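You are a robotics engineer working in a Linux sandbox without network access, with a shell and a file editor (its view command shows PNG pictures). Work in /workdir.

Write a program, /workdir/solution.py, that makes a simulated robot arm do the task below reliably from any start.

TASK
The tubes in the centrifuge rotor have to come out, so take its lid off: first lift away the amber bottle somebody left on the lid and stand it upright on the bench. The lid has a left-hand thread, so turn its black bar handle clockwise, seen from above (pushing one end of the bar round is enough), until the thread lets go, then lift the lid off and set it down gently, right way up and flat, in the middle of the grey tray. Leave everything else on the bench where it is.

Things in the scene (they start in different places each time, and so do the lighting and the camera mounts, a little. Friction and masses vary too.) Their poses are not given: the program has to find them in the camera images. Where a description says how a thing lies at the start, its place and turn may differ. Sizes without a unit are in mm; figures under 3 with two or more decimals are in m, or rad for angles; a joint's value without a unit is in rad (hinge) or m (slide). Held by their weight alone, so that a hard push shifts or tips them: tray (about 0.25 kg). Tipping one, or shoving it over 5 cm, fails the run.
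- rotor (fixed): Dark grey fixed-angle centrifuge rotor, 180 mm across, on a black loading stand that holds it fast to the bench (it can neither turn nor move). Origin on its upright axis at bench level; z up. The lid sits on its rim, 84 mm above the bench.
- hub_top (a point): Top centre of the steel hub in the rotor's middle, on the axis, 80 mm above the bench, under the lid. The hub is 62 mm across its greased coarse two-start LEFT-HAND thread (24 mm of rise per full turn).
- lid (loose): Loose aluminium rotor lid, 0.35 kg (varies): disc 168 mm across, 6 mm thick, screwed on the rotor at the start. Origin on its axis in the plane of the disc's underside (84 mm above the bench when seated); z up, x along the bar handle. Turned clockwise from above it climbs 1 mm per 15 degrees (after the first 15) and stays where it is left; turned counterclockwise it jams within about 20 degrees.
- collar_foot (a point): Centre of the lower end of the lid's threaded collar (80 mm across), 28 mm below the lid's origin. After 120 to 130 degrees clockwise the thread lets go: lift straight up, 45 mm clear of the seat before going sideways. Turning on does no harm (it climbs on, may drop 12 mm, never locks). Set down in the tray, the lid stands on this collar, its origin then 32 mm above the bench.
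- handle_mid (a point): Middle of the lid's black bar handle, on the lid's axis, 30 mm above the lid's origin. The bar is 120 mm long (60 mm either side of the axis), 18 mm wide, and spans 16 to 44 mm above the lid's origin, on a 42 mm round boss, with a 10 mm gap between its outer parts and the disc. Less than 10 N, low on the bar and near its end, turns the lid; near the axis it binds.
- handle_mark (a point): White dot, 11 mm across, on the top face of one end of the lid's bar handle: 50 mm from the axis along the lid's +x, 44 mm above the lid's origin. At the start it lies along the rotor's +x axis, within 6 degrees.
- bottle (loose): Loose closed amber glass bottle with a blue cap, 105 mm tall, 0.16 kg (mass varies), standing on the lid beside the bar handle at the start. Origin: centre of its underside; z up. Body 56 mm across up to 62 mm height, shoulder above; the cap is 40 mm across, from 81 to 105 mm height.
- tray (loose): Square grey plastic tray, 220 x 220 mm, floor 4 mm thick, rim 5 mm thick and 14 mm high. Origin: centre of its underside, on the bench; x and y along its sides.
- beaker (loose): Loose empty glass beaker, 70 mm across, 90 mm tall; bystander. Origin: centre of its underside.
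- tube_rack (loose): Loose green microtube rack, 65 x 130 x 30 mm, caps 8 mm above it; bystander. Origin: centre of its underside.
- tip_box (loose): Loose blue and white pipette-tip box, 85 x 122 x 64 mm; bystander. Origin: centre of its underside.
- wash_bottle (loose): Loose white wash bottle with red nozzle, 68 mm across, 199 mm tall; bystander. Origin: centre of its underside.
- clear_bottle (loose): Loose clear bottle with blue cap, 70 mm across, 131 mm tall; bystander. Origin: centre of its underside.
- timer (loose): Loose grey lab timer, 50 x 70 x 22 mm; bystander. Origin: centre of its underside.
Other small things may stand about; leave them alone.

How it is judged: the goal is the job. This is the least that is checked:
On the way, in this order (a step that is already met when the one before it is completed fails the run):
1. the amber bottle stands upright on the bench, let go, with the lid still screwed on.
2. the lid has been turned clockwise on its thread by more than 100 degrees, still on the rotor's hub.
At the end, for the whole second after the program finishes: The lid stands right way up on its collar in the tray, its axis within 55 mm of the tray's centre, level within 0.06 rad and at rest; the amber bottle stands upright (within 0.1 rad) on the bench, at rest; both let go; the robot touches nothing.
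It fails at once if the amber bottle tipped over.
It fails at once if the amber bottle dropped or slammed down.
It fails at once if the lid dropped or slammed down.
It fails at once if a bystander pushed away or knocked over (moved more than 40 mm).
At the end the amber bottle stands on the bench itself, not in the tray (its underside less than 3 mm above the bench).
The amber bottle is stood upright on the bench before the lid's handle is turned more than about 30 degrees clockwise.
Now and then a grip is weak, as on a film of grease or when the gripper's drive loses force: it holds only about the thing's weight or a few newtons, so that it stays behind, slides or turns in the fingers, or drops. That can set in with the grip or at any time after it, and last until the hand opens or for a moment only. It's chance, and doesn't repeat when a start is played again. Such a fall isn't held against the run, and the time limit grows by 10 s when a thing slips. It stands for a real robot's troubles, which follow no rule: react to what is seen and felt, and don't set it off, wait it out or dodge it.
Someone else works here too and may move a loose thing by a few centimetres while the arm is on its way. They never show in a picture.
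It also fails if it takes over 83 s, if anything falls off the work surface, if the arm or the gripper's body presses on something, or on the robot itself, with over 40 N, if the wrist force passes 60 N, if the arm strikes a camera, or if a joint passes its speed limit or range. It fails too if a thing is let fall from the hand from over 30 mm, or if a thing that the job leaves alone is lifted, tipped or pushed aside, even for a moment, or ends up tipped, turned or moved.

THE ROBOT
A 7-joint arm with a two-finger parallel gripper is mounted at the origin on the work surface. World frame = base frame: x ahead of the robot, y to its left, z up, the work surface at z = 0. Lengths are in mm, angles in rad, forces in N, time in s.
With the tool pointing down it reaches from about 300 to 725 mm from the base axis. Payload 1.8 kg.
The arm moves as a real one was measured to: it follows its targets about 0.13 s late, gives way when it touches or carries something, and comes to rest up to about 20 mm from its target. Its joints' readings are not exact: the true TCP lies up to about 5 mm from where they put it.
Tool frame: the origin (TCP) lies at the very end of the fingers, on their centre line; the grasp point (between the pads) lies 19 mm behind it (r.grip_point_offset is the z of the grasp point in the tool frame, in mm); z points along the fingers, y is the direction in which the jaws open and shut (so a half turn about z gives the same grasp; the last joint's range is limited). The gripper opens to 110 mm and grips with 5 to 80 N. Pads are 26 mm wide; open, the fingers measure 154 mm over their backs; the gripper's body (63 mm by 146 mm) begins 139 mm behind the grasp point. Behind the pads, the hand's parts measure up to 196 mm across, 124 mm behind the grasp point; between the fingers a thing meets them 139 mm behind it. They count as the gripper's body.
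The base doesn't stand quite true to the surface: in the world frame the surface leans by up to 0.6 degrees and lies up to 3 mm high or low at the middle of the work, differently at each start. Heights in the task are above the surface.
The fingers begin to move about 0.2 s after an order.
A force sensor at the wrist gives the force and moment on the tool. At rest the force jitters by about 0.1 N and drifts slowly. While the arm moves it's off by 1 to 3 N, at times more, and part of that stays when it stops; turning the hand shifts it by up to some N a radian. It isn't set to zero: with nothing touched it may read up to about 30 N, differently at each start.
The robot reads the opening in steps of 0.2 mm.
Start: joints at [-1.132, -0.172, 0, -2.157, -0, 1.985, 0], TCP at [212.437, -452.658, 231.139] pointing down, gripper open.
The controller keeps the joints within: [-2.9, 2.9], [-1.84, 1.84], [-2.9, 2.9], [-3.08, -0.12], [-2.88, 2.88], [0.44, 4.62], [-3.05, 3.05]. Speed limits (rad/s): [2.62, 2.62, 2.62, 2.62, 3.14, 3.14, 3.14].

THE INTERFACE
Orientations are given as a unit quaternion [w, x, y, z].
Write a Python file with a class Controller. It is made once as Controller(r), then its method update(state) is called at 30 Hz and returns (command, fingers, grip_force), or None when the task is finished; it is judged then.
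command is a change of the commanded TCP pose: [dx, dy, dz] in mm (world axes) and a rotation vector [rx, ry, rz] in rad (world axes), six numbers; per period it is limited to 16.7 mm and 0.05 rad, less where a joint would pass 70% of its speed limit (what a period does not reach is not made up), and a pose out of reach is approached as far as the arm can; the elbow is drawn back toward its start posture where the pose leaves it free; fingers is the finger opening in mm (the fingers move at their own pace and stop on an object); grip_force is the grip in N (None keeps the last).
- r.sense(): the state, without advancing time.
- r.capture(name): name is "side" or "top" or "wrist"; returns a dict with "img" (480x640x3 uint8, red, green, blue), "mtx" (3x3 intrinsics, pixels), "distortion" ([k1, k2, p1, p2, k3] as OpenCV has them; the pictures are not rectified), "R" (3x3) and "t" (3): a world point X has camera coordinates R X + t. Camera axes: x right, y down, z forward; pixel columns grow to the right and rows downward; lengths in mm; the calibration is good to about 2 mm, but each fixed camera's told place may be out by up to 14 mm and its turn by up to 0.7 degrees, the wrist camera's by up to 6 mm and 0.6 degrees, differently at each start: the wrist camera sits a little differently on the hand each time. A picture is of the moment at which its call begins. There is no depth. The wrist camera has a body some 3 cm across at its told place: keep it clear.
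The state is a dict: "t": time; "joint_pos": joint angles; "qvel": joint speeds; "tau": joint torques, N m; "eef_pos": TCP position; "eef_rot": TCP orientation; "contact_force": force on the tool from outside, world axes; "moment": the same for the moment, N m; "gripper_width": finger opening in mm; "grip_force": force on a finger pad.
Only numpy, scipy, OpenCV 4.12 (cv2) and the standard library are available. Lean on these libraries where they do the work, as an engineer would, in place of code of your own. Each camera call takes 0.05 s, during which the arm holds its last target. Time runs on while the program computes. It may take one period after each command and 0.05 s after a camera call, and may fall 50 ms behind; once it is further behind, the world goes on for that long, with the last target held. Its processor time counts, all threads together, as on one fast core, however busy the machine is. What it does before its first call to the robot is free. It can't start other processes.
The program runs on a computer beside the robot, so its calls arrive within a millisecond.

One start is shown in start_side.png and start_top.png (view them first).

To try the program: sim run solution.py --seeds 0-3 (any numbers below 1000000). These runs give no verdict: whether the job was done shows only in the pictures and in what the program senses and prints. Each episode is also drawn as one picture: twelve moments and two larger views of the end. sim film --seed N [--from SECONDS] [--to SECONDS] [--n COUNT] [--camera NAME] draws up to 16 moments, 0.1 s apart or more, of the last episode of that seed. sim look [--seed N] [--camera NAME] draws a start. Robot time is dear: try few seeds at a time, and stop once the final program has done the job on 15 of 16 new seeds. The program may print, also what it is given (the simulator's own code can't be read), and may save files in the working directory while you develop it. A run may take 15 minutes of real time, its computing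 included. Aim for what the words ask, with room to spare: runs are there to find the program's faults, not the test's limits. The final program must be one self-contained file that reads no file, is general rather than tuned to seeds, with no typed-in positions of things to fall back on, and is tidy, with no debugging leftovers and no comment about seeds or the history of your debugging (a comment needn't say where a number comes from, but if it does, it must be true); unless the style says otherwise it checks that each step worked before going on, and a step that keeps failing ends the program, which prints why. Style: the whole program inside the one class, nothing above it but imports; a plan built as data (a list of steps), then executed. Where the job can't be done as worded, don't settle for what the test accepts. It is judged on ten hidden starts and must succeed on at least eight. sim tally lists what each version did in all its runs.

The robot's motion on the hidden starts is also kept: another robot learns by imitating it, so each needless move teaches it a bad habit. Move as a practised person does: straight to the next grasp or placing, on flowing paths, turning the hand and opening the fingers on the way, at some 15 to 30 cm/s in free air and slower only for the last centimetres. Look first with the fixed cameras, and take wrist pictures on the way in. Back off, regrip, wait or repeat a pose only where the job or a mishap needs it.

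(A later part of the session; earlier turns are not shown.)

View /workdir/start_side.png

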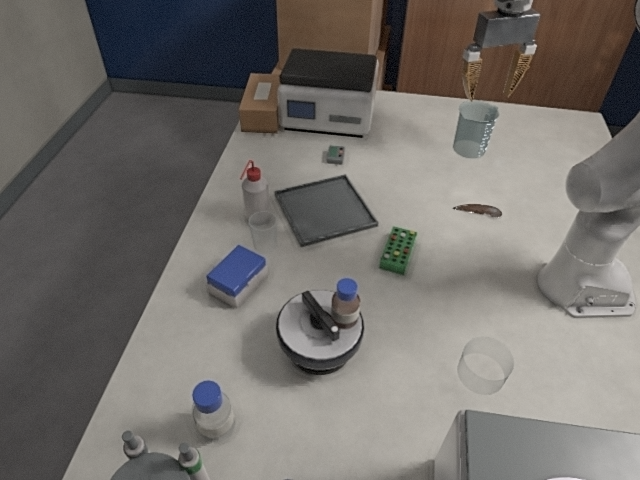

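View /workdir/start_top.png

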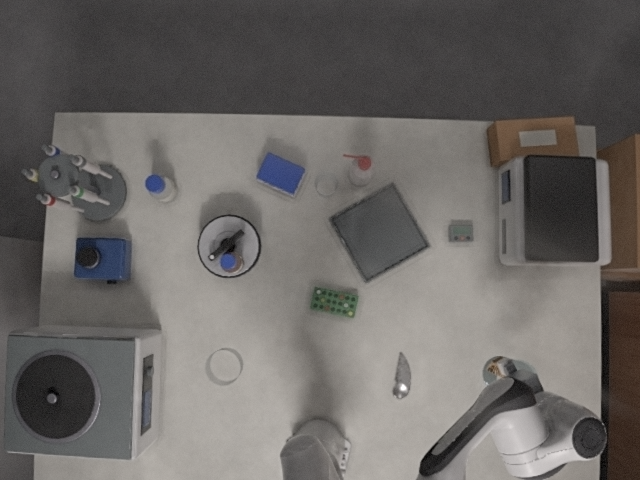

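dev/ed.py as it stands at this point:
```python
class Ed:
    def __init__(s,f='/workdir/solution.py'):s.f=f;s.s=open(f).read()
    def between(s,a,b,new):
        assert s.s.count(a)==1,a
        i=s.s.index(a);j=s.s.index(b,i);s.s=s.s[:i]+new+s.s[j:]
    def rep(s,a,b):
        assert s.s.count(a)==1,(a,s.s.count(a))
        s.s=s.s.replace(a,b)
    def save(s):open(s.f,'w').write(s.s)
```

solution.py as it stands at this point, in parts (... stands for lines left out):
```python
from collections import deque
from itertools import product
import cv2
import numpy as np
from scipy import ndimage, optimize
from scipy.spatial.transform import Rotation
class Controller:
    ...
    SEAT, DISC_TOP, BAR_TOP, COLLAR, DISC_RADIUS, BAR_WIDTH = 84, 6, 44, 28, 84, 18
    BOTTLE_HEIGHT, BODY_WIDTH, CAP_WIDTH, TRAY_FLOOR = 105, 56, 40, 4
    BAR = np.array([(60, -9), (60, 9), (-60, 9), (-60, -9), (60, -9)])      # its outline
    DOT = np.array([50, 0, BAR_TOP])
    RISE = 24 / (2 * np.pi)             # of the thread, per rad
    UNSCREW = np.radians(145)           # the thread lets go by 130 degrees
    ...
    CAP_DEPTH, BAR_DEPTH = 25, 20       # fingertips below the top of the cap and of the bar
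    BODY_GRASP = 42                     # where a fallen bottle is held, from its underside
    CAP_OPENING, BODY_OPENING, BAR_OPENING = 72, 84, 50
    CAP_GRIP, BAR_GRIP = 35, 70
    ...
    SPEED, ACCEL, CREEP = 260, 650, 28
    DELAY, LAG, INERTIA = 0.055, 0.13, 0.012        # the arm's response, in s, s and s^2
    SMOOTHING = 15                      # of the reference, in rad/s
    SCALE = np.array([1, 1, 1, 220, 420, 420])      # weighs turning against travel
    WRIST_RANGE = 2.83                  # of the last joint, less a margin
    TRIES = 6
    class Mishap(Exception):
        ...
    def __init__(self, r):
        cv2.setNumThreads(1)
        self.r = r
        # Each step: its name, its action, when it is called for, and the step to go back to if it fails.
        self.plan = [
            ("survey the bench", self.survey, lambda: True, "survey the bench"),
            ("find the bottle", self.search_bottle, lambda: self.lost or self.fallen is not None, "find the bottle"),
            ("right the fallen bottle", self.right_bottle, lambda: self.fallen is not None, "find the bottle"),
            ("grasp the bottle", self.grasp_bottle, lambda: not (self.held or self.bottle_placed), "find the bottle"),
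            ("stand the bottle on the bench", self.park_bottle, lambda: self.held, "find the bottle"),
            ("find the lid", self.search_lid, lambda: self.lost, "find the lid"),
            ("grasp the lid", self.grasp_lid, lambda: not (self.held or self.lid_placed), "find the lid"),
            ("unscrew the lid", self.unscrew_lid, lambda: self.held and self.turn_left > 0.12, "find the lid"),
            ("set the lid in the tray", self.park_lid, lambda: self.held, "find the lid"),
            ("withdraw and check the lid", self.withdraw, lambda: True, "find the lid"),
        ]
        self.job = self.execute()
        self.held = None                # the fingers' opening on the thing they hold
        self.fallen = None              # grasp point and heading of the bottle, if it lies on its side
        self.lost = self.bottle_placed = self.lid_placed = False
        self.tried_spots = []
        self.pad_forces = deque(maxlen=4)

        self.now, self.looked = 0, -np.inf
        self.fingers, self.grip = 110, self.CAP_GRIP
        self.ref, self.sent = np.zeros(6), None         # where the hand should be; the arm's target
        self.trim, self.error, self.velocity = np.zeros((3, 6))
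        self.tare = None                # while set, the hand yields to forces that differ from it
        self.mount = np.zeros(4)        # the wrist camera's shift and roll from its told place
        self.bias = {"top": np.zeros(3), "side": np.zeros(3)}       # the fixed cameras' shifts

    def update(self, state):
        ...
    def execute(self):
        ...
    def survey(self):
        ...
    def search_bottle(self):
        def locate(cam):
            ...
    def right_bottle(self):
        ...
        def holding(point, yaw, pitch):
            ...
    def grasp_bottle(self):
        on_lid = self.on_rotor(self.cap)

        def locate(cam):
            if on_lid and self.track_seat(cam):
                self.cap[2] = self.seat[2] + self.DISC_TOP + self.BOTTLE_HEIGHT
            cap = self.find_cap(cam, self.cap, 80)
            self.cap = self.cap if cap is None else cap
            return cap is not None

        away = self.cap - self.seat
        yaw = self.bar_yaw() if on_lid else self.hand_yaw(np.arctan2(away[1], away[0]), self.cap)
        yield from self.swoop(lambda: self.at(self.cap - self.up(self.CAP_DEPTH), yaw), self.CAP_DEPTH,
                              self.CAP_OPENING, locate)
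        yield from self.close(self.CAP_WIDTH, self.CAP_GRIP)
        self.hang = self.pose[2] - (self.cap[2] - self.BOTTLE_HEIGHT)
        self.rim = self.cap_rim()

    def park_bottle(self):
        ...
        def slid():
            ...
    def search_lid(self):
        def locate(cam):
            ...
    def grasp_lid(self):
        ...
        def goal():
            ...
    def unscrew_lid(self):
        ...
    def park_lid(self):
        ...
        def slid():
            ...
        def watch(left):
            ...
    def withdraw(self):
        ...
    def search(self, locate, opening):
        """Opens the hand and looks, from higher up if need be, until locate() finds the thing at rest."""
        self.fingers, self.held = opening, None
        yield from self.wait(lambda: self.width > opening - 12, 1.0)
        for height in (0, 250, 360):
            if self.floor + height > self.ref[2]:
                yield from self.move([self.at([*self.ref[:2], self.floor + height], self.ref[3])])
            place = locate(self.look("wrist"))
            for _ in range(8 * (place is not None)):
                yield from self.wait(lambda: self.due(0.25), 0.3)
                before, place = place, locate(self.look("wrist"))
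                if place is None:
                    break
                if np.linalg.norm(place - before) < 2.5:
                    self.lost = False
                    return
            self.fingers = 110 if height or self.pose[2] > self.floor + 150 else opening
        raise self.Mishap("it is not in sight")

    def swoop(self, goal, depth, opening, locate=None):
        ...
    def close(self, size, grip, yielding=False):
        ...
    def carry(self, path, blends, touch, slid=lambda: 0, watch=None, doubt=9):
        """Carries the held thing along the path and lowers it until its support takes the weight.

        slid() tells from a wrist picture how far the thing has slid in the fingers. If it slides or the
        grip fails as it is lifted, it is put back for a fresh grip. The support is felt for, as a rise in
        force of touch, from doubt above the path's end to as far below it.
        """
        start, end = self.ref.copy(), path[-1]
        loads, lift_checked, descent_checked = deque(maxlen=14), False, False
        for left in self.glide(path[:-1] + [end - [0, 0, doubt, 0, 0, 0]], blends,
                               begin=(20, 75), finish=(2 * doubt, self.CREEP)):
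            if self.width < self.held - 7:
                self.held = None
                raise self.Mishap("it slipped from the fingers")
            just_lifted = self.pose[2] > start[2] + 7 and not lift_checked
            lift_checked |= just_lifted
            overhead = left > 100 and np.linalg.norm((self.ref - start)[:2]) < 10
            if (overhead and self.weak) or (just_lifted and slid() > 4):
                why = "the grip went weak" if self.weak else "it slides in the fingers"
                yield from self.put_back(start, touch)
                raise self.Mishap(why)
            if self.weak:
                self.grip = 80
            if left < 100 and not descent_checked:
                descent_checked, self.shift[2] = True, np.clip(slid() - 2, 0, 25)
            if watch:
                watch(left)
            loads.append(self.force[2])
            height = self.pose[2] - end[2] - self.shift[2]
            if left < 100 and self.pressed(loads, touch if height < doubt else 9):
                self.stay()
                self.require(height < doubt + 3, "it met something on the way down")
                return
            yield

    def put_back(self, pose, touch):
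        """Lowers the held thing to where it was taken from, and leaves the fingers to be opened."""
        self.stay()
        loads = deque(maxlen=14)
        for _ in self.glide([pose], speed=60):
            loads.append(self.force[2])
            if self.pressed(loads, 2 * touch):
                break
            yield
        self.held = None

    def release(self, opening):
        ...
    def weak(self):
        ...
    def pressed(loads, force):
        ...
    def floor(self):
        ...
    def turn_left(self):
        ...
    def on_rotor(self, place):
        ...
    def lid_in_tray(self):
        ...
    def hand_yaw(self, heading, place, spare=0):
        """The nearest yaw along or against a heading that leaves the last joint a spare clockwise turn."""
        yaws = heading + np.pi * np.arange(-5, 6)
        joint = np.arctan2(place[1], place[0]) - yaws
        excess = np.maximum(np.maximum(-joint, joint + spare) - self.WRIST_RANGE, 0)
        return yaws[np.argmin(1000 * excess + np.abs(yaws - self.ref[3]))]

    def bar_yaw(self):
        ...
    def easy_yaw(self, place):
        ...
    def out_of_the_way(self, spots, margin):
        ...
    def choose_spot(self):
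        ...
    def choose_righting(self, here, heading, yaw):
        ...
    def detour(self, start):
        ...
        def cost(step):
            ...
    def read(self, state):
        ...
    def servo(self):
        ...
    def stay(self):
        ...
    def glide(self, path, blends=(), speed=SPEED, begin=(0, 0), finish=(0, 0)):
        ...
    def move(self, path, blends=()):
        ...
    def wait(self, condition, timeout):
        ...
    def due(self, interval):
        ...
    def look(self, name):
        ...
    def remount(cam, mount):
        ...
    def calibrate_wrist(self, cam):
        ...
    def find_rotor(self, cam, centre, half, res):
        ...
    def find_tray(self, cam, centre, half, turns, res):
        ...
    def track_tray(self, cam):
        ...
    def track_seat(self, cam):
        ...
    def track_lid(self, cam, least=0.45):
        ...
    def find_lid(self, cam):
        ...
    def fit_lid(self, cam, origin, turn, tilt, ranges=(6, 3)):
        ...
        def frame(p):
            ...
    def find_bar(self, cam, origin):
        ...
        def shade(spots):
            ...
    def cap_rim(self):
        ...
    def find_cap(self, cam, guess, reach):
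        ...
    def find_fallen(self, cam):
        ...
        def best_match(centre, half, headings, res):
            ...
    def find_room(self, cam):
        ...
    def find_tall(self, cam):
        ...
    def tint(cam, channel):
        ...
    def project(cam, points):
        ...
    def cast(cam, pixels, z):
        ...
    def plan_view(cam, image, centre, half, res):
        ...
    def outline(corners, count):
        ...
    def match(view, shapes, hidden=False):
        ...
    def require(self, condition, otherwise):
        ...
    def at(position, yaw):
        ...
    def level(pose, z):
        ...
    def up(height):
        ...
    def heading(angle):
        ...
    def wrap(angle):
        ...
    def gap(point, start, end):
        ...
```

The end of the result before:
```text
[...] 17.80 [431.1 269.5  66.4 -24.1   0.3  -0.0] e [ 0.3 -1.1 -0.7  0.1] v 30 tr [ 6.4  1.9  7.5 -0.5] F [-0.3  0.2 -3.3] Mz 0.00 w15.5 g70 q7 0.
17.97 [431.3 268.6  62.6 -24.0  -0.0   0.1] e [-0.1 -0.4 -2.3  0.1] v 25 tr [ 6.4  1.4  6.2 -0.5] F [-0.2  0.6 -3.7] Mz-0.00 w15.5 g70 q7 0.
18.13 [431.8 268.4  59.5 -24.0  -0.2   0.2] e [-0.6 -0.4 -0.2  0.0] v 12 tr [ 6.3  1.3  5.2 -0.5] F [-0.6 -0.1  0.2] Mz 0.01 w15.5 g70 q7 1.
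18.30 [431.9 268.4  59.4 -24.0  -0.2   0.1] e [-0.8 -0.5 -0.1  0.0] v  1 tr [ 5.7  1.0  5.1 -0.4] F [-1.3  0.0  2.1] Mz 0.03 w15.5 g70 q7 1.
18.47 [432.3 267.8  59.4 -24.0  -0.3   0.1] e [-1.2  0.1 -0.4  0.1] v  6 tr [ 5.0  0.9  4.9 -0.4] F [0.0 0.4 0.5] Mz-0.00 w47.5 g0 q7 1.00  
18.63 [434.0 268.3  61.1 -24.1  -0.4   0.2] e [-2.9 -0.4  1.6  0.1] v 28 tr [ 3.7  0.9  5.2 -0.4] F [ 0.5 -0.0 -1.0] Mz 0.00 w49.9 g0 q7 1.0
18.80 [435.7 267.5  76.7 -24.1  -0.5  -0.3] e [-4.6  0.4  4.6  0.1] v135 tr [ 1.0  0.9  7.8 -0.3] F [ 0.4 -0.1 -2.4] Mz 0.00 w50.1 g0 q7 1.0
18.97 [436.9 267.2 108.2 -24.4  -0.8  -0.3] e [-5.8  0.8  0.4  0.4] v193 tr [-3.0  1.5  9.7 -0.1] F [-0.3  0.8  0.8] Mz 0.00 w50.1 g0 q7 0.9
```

```bash
cd /workdir/dev; python3 - <<'E'
from ed import Ed
e=Ed()
e.rep('''        return yaws[np.argmin(1000 * excess + np.abs(yaws - self.ref[3]))]''','''        swing = np.abs(yaws - self.ref[3])
        return yaws[np.argmin(1000 * excess + swing + 70 * (swing > 0.6))]''')
e.rep("self.require(height < doubt + 3,","self.require(height < 28,")
e.rep("            if self.pressed(loads, 2 * touch):","            if self.pressed(loads, 2 * touch) or self.width < self.held - 7:")
e.rep("        self.rim = self.cap_rim()\n","        self.rim, self.tried_spots = self.cap_rim(), []\n")
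e.rep("        self.tried_spots = []\n        self.pad","        self.pad")
e.rep("if left < 100 and not descent_checked:","if left < 100 and (not descent_checked or self.weak and self.due(0.25)):")
e.rep('raise self.Mishap("it is not in sight")','raise self.Mishap("it is not in sight, or not in a pose it can be grasped in")')
e.save()
E
cd ..; sed -n 1,470p solution.py
```

```text
from collections import deque
from itertools import product

import cv2
import numpy as np
from scipy import ndimage, optimize
from scipy.spatial.transform import Rotation


class Controller:
    """Stands the amber bottle on the bench, unscrews the rotor's lid and sets it down in the tray.

    Lengths are in mm, angles in rad. A pose is [x, y, z, yaw, pitch, roll] of the TCP, with the tool
    pointing down at zero pitch and roll. Steps are generators that yield once per control period.
    """

    # The things. Heights on the lid count from its origin.
    SEAT, DISC_TOP, BAR_TOP, COLLAR, DISC_RADIUS, BAR_WIDTH = 84, 6, 44, 28, 84, 18
    BOTTLE_HEIGHT, BODY_WIDTH, CAP_WIDTH, TRAY_FLOOR = 105, 56, 40, 4
    BAR = np.array([(60, -9), (60, 9), (-60, 9), (-60, -9), (60, -9)])      # its outline
    DOT = np.array([50, 0, BAR_TOP])
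    RISE = 24 / (2 * np.pi)             # of the thread, per rad
    UNSCREW = np.radians(145)           # the thread lets go by 130 degrees

    # The grasps.
    CAP_DEPTH, BAR_DEPTH = 25, 20       # fingertips below the top of the cap and of the bar
    BODY_GRASP = 42                     # where a fallen bottle is held, from its underside
    CAP_OPENING, BODY_OPENING, BAR_OPENING = 72, 84, 50
    CAP_GRIP, BAR_GRIP = 35, 70

    # The motion.
    SPEED, ACCEL, CREEP = 260, 650, 28
    DELAY, LAG, INERTIA = 0.055, 0.13, 0.012        # the arm's response, in s, s and s^2
    SMOOTHING = 15                      # of the reference, in rad/s
    SCALE = np.array([1, 1, 1, 220, 420, 420])      # weighs turning against travel
    WRIST_RANGE = 2.83                  # of the last joint, less a margin
    TRIES = 6

    class Mishap(Exception):
        """A step did not work out."""

    def __init__(self, r):
        cv2.setNumThreads(1)
        self.r = r
        # Each step: its name, its action, when it is called for, and the step to go back to if it fails.
        self.plan = [
            ("survey the bench", self.survey, lambda: True, "survey the bench"),
            ("find the bottle", self.search_bottle, lambda: self.lost or self.fallen is not None, "find the bottle"),
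            ("right the fallen bottle", self.right_bottle, lambda: self.fallen is not None, "find the bottle"),
            ("grasp the bottle", self.grasp_bottle, lambda: not (self.held or self.bottle_placed), "find the bottle"),
            ("stand the bottle on the bench", self.park_bottle, lambda: self.held, "find the bottle"),
            ("find the lid", self.search_lid, lambda: self.lost, "find the lid"),
            ("grasp the lid", self.grasp_lid, lambda: not (self.held or self.lid_placed), "find the lid"),
            ("unscrew the lid", self.unscrew_lid, lambda: self.held and self.turn_left > 0.12, "find the lid"),
            ("set the lid in the tray", self.park_lid, lambda: self.held, "find the lid"),
            ("withdraw and check the lid", self.withdraw, lambda: True, "find the lid"),
        ]
        self.job = self.execute()
        self.held = None                # the fingers' opening on the thing they hold
        self.fallen = None              # grasp point and heading of the bottle, if it lies on its side
        self.lost = self.bottle_placed = self.lid_placed = False
        self.pad_forces = deque(maxlen=4)

        self.now, self.looked = 0, -np.inf
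        self.fingers, self.grip = 110, self.CAP_GRIP
        self.ref, self.sent = np.zeros(6), None         # where the hand should be; the arm's target
        self.trim, self.error, self.velocity = np.zeros((3, 6))
        self.tare = None                # while set, the hand yields to forces that differ from it
        self.mount = np.zeros(4)        # the wrist camera's shift and roll from its told place
        self.bias = {"top": np.zeros(3), "side": np.zeros(3)}       # the fixed cameras' shifts

    def update(self, state):
        self.dt = 0
        self.read(state)
        self.pad_forces.append(state["grip_force"])
        if self.sent is None:
            self.ref, self.smooth, self.sent = np.tile(self.pose, (3, 1))
        try:
            next(self.job)
        except StopIteration:
            return None
        return self.servo(), self.fingers, self.grip

    def execute(self):
        names = [step[0] for step in self.plan]
        failures = dict.fromkeys(names, 0)
        index = 0
        while index < len(self.plan):
            name, action, called_for, fallback = self.plan[index]
            index += 1
            if not called_for():
                continue
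            try:
                yield from action()
                print(f"{self.now:5.1f} s  done: {name}")
            except self.Mishap as why:
                print(f"{self.now:5.1f} s  could not {name}: {why}")
                failures[name] += 1
                if failures[name] == self.TRIES:
                    print(f"Giving up: '{name}' failed {self.TRIES} times.")
                    return
                self.lost, index = not self.held, names.index(fallback)
                self.stay()
                yield

    # ---------------------------------------------------------------- steps

    def survey(self):
        self.calibrate_wrist(self.look("wrist"))
        top, side = self.look("top"), self.look("side")
        score, axis = self.find_rotor(top, (500, 0, self.SEAT), (250, 500), 3)
        self.require(score > 0.4, "the rotor is not in sight")
        self.seat = np.r_[axis, self.SEAT]
        self.lid, self.turn, self.tilt = self.seat.copy(), self.find_bar(top, self.seat)[1], np.zeros(2)
        self.free_turn = self.turn - self.UNSCREW
        over_lid = self.seat + self.up(self.DISC_TOP + self.BOTTLE_HEIGHT)
        cap = self.find_cap(top, over_lid, 90)
        self.cap = over_lid if cap is None else cap     # if it does not show, the wrist camera looks for it there
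        score, self.tray, self.tray_turn = self.find_tray(top, (500, 0), (250, 500), np.radians(range(0, 90, 5)), 5)
        self.require(score > 0.5, "the tray is not in sight")
        self.track_tray(top)
        self.bias["side"][:2] = self.tray - self.find_tray(side, self.tray, 60, [self.tray_turn], 2)[1]
        self.spots, self.room = self.find_room(top)
        self.tall, self.lost = self.find_tall(top), False
        yield

    def search_bottle(self):
        def locate(cam):
            self.fallen = None
            for support in (self.SEAT + self.DISC_TOP, 0):
                cap = self.find_cap(cam, np.r_[self.pose[:2], self.floor + support + self.BOTTLE_HEIGHT], 300)
                if cap is not None and self.on_rotor(cap) == (support > 0):
                    self.cap = cap
                    return cap
            if self.pose[2] > self.floor + 220:
                self.fallen = self.find_fallen(cam)
                return None if self.fallen is None else self.fallen[:3]

        yield from self.search(locate, self.CAP_OPENING)
        self.track_tray(self.look("side"))
        self.bottle_placed = self.fallen is None and self.out_of_the_way(self.cap[:2], -30)

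    def right_bottle(self):
        """Grasps the lying bottle with the hand leaning toward its cap, and swings the hand a quarter turn."""
        def holding(point, yaw, pitch):
            return np.r_[point + self.r.grip_point_offset * np.r_[np.sin(pitch) * self.heading(yaw), np.cos(pitch)],
                         yaw, pitch, 0]

        point, heading = self.fallen[:3] + self.up(4), self.fallen[3]
        yaw = self.hand_yaw(heading, point)
        lean = np.pi / 4 * np.cos(yaw - heading)
        spot, swing = self.choose_righting(point[:2], heading, yaw)
        in_place = np.array_equal(spot, point[:2])
        grasp = holding(point, yaw, lean * in_place)
        yield from self.swoop(lambda: grasp, self.BODY_WIDTH, self.BODY_OPENING)
        if not in_place:
            yield from self.close(self.BODY_WIDTH, self.CAP_GRIP)
            point, yaw = np.r_[spot, self.floor + self.BODY_WIDTH / 2 + 4], yaw + swing
            end, height = holding(point, yaw, 0), self.seat[2] + self.BAR_TOP + 30
            yield from self.carry([self.level(grasp, height), self.level(end, height), end], [(40, 50), (60, 50)], 2.5)
            yield from self.release(self.BODY_OPENING)
            yield from self.move([holding(point, yaw, lean)])
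            yield from self.wait(lambda: np.abs((self.pose - self.ref) * self.SCALE).max() < 3, 1.0)
        yield from self.close(self.BODY_WIDTH, 2 * self.CAP_GRIP)
        standing = np.r_[spot, self.floor + self.BODY_GRASP]
        yield from self.carry([holding(point + self.up(45), yaw, lean), holding(standing + self.up(45), yaw, -lean),
                               holding(standing, yaw, -lean)], [(15, 30), (30, 15)], 2.5, doubt=18)
        yield from self.release(self.BODY_OPENING)
        self.cap = np.r_[spot, self.floor + self.BOTTLE_HEIGHT]
        yield from self.move([holding(standing + self.up(110), yaw, -lean), self.at(self.cap + self.up(70), yaw)], [(40, 40)])
        self.fallen, self.cap = None, self.find_cap(self.look("wrist"), self.cap, 30)
        self.require(self.cap is not None, "it is not seen standing where it was let go")
        self.bottle_placed = self.out_of_the_way(self.cap[:2], -30)

    def grasp_bottle(self):
        on_lid = self.on_rotor(self.cap)

        def locate(cam):
            if on_lid and self.track_seat(cam):
                self.cap[2] = self.seat[2] + self.DISC_TOP + self.BOTTLE_HEIGHT
            cap = self.find_cap(cam, self.cap, 80)
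            self.cap = self.cap if cap is None else cap
            return cap is not None

        away = self.cap - self.seat
        yaw = self.bar_yaw() if on_lid else self.hand_yaw(np.arctan2(away[1], away[0]), self.cap)
        yield from self.swoop(lambda: self.at(self.cap - self.up(self.CAP_DEPTH), yaw), self.CAP_DEPTH,
                              self.CAP_OPENING, locate)
        yield from self.close(self.CAP_WIDTH, self.CAP_GRIP)
        self.hang = self.pose[2] - (self.cap[2] - self.BOTTLE_HEIGHT)
        self.rim, self.tried_spots = self.cap_rim(), []

    def park_bottle(self):
        spot, over_bar = self.choose_spot()
        start = self.ref.copy()
        end = self.at([*spot, self.floor + self.hang], self.easy_yaw(spot))
        height = self.seat[2] + self.hang + (self.BAR_TOP + 25 if over_bar else self.DISC_TOP + 36)

        def slid():
            return np.nan_to_num(self.cap_rim() - self.rim)

        yield from self.carry([self.level(start, height), self.level(end, height), end], [(15, 30), (70, 70)], 2.5, slid)
        yield from self.release(self.CAP_OPENING)
        self.cap = self.find_cap(self.look("wrist"), np.r_[self.pose[:2], self.floor + self.BOTTLE_HEIGHT], 15)
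        self.require(self.cap is not None, "it is not seen standing where it was let go")
        self.bottle_placed = True

    def search_lid(self):
        def locate(cam):
            if self.track_lid(cam, 0.68) or (self.pose[2] > self.floor + 220 and self.find_lid(cam)):
                return self.lid

        yield from self.search(locate, self.BAR_OPENING)
        self.track_tray(self.look("side"))
        self.lid_placed = self.lid_in_tray()

    def grasp_lid(self):
        across = self.bar_yaw() - self.turn

        def goal():
            lean = Rotation.from_rotvec([*self.tilt, 0])
            hand = lean if np.linalg.norm(self.tilt) > 0.08 else Rotation.identity()
            yaw = self.turn + across
            angles = (hand * Rotation.from_euler("z", yaw)).as_euler("ZYX")
            return np.r_[self.lid + lean.apply(self.up(self.BAR_TOP - self.BAR_DEPTH)),
                         yaw + self.wrap(angles[0] - yaw), angles[1:]]

        yield from self.swoop(goal, self.BAR_DEPTH, self.BAR_OPENING, self.track_lid)
        yield from self.close(self.BAR_WIDTH, self.BAR_GRIP, yielding=True)
        self.hang = self.BAR_TOP - self.BAR_DEPTH - (goal()[2] - self.pose[2])

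    def unscrew_lid(self):
        lead, angle = self.turn - self.pose[3], self.turn_left
        for _ in self.glide([self.ref + [0, 0, self.RISE * angle, -angle, 0, 0]], speed=280):
            self.lid, self.turn = self.pose[:3] - self.up(self.hang), self.pose[3] + lead
            if self.width > self.held + 4:
                yield from self.release(self.BAR_OPENING)
                raise self.Mishap("the bar turned in the fingers")
            yield
        yield from self.wait(lambda: self.pose[3] + lead < self.free_turn + 0.1, 1.5)
        self.turn = self.pose[3] + lead
        if self.turn_left > 0.1 or self.weak:
            yield from self.release(self.BAR_OPENING)
            raise self.Mishap("the grip went weak" if self.turn_left <= 0.1 else "the lid does not turn far enough")

    def park_lid(self):
        self.track_tray(self.look("top"))
        self.stay()
        start, lead, unloaded = self.ref.copy(), self.turn - self.pose[3], self.force[2]
        end = self.at([*self.tray, self.floor + self.TRAY_FLOOR + self.COLLAR + self.hang], self.easy_yaw(self.tray))
        height = max(self.seat[2] + 66 + self.hang, start[2] + 45)
        over = [self.at([*start[:2], height], start[3]), self.level(end, self.seat[2] + 56 + self.hang)]
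        via = [over[0] + share * (over[1] - over[0]) + [*side, 0, 0, 0, 0] for share, side in self.detour(start[:2])]

        def slid():
            cam = self.look("wrist")
            score, origin, _, _ = self.fit_lid(cam, cam["tcp"] - self.up(self.hang + 5), self.turn, np.zeros(2), (8, 3))
            return cam["tcp"][2] - self.hang - origin[2] if score > 0.5 else 0

        def watch(left):
            self.turn = self.pose[3] + lead
            if self.pose[2] < start[2] + 15 and self.on_rotor(self.pose) and self.force[2] < unloaded - 20:
                self.free_turn = self.turn - np.pi / 4
                self.held = None
                raise self.Mishap("the thread still holds")
            if not self.on_rotor(self.pose):
                self.free_turn = np.inf
            if 25 < left < 330 and self.due(0.28):
                self.track_tray(self.look("side" if left > 100 else "wrist"))
                self.shift[:2] = self.tray - end[:2]

        yield from self.carry([over[0], *via, over[1], end], [(18, 50), *[(60, 60)] * len(via), (100, 70)], 4.5, slid, watch)
        yield from self.release(self.BAR_OPENING)
        self.lid, self.tilt = np.r_[self.pose[:2], self.floor + self.TRAY_FLOOR + self.COLLAR], np.zeros(2)

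    def withdraw(self):
        yield from self.move([self.level(self.ref, max(self.ref[2], self.lid[2] + self.BAR_TOP + 60))])
        cam = self.look("wrist")
        self.require(self.track_lid(cam), "it is not seen where it was let go")
        self.track_tray(cam)
        self.lid_placed = self.lid_in_tray()
        self.require(self.lid_placed, "it does not stand flat in the middle of the tray")
        print(f"The lid stands {np.linalg.norm(self.lid[:2] - self.tray):.0f} mm from the tray's centre.")

    # ---------------------------------------------------------------- skills

    def search(self, locate, opening):
        """Opens the hand and looks, from higher up if need be, until locate() finds the thing at rest."""
        self.fingers, self.held = opening, None
        yield from self.wait(lambda: self.width > opening - 12, 1.0)
        for height in (0, 250, 360):
            if self.floor + height > self.ref[2]:
                yield from self.move([self.at([*self.ref[:2], self.floor + height], self.ref[3])])
            place = locate(self.look("wrist"))
            for _ in range(8 * (place is not None)):
                yield from self.wait(lambda: self.due(0.25), 0.3)
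                before, place = place, locate(self.look("wrist"))
                if place is None:
                    break
                if np.linalg.norm(place - before) < 2.5:
                    self.lost = False
                    return
            self.fingers = 110 if height or self.pose[2] > self.floor + 150 else opening
        raise self.Mishap("it is not in sight, or not in a pose it can be grasped in")

    def swoop(self, goal, depth, opening, locate=None):
        """Flies to the grasp pose goal(), which locate() refines from wrist pictures on the way in."""
        first, start = goal(), self.ref.copy()
        approach = Rotation.from_euler("ZYX", first[3:]).apply(self.up(1))
        above = first + np.r_[approach * max(depth + 55, self.floor + 170 - first[2]), 0, 0, 0]
        distance = np.linalg.norm((first - start)[:2])
        seen, halted = distance < 8 and abs(first[3] - start[3]) < 0.5, 0
        if seen:
            path, blends = [first], []
        elif distance < 40:
            above -= np.r_[approach * 25, 0, 0, 0]
            path, blends = [self.level(start, max(start[2], above[2])), above, first], [(10, 10), (30, 20)]
        elif start[2] < self.floor + 200:
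            path, blends = [self.level(start, above[2] - 5), above, first], [(45, 70), (90, 45)]
        else:
            path, blends = [above + np.r_[approach * 15, 0, 0, 0], first], [(130, 60)]
        seen, free = seen or locate is None, self.force
        for left in self.glide(path, blends, finish=(15, 70)):
            if left > depth + 40:
                free = self.force
            if np.linalg.norm(self.force - free) > 12:
                self.stay()
                yield from self.move([self.ref + [0, 0, 40, 0, 0, 0]])
                raise self.Mishap("the fingers met something on the way in")
            if left < 300 and self.pose[2] > self.floor + self.BOTTLE_HEIGHT + 10:
                self.fingers = opening
            if locate and depth - 10 < left < 180 and self.due(0.25):
                seen = locate(self.look("wrist")) or seen
                self.shift = goal() - first
            astray = np.linalg.norm((self.shift - self.shifted + self.error)[:2])
            self.halt = left < depth + 25 and (not seen or astray > 7 + 0.4 * max(left - depth, 0))
            halted += self.dt * self.halt
            self.require(halted < 2, "the hand does not get above it" if seen else "the wrist camera does not find it")
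            yield
        yield from self.wait(lambda: (np.abs(self.pose - goal())[:3] < [3.5, 3.5, 6]).all(), 1.0)

    def close(self, size, grip, yielding=False):
        self.fingers, self.grip, self.firm = 0, grip, 0.5 * grip
        yield from self.wait(lambda: self.width < size + 20, 1.0)
        if yielding:
            self.tare = self.force.copy()
        yield from self.wait(lambda: self.width < size + 2 and not self.weak, 0.6)
        yield
        self.require(abs(self.width - size) < 6, f"the fingers closed to {self.width:.0f} mm")
        self.require(not self.weak, "the grip is weak")
        self.held = self.width

    def carry(self, path, blends, touch, slid=lambda: 0, watch=None, doubt=9):
        """Carries the held thing along the path and lowers it until its support takes the weight.

        slid() tells from a wrist picture how far the thing has slid in the fingers. If it slides or the
        grip fails as it is lifted, it is put back for a fresh grip. The support is felt for, as a rise in
        force of touch, from doubt above the path's end to as far below it.
        """
        start, end = self.ref.copy(), path[-1]
        loads, lift_checked, descent_checked = deque(maxlen=14), False, False
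        for left in self.glide(path[:-1] + [end - [0, 0, doubt, 0, 0, 0]], blends,
                               begin=(20, 75), finish=(2 * doubt, self.CREEP)):
            if self.width < self.held - 7:
                self.held = None
                raise self.Mishap("it slipped from the fingers")
            just_lifted = self.pose[2] > start[2] + 7 and not lift_checked
            lift_checked |= just_lifted
            overhead = left > 100 and np.linalg.norm((self.ref - start)[:2]) < 10
            if (overhead and self.weak) or (just_lifted and slid() > 4):
                why = "the grip went weak" if self.weak else "it slides in the fingers"
                yield from self.put_back(start, touch)
                raise self.Mishap(why)
            if self.weak:
                self.grip = 80
            if left < 100 and (not descent_checked or self.weak and self.due(0.25)):
                descent_checked, self.shift[2] = True, np.clip(slid() - 2, 0, 25)
            if watch:
                watch(left)
            loads.append(self.force[2])
            height = self.pose[2] - end[2] - self.shift[2]
            if left < 100 and self.pressed(loads, touch if height < doubt else 9):
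                self.stay()
                self.require(height < 28, "it met something on the way down")
                return
            yield

    def put_back(self, pose, touch):
        """Lowers the held thing to where it was taken from, and leaves the fingers to be opened."""
        self.stay()
        loads = deque(maxlen=14)
        for _ in self.glide([pose], speed=60):
            loads.append(self.force[2])
            if self.pressed(loads, 2 * touch) or self.width < self.held - 7:
                break
            yield
        self.held = None

    def release(self, opening):
        size, self.fingers, self.held = self.held, opening, None
        yield from self.wait(lambda: self.width > size + 18, 1.5)
        self.require(self.width > size + 18, "the fingers do not open")

    @property
    def weak(self):
        """Whether the pads have pressed with much less than they should for the last few periods."""
        return max(self.pad_forces) < self.firm

    @staticmethod
    def pressed(loads, force):
        """Whether the last two upward forces stand out from those before."""
        return len(loads) > 3 and min(loads[-1], loads[-2]) > np.median(loads) + force

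    # ---------------------------------------------------------------- choices

    @property
    def floor(self):
        return self.seat[2] - self.SEAT

    @property
    def turn_left(self):
        return max(self.turn - self.free_turn, 0)

    def on_rotor(self, place):
        return np.linalg.norm(place[:2] - self.seat[:2]) < 90

    def lid_in_tray(self):
        return np.linalg.norm(self.lid[:2] - self.tray) < 30 and np.linalg.norm(self.tilt) < 0.08

    def hand_yaw(self, heading, place, spare=0):
        """The nearest yaw along or against a heading that leaves the last joint a spare clockwise turn."""
        yaws = heading + np.pi * np.arange(-5, 6)
        joint = np.arctan2(place[1], place[0]) - yaws
        excess = np.maximum(np.maximum(-joint, joint + spare) - self.WRIST_RANGE, 0)
        swing = np.abs(yaws - self.ref[3])
        return yaws[np.argmin(1000 * excess + swing + 70 * (swing > 0.6))]

    def bar_yaw(self):
        return self.hand_yaw(self.turn, self.lid, self.turn_left)

    def easy_yaw(self, place):
        """The present yaw, or the nearest that the last joint allows at that place."""
        bearing = np.arctan2(place[1], place[0])
        return np.clip(self.ref[3], bearing - self.WRIST_RANGE, bearing + self.WRIST_RANGE)

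    def out_of_the_way(self, spots, margin):
        """Whether a bottle there is clear of the rotor, the tray and the lid's way between them."""
        along = self.heading(self.tray_turn + np.array([0, np.pi / 2]))
        return ((np.linalg.norm(spots - self.seat[:2], axis=-1) > 165 + margin)
                & (np.abs((spots - self.tray) @ along.T).max(-1) > 200 + margin)
                & (self.gap(spots, self.seat[:2], self.tray) > 125 + margin))

    def choose_spot(self):
        """The nearest roomy place for the bottle, and whether the way there leads over the bar."""
        here, spots = self.pose[:2], self.spots + self.bias["top"][:2]
        usable = self.out_of_the_way(spots, 0)
        for thing in self.tall + self.bias["top"][:2]:
            usable &= self.gap(thing, here, spots) > min(110, np.linalg.norm(thing - here) - 1)
        for tried in self.tried_spots:
            usable &= np.linalg.norm(spots - tried, axis=1) > 70
        self.require(usable.any(), "there is no free place on the bench")
        bar = self.seat[:2] + np.linspace(-60, 60, 13)[:, None] * self.heading(self.turn)
        over_bar = self.gap(bar[:, None], here, spots).min(0) < min(np.linalg.norm(bar - here, axis=1).min() - 2, 50)
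        cost = np.linalg.norm(spots - here, axis=1) + 50 * over_bar + 5 * np.maximum(80 - self.room, 0)
        best = np.where(usable, cost, np.inf).argmin()
        self.tried_spots.append(spots[best])
        return spots[best], over_bar[best] or not self.on_rotor(here)

    def choose_righting(self, here, heading, yaw):
        """Where to lay the fallen bottle, and how far to turn it, so that the hand can lean both ways along it."""
```

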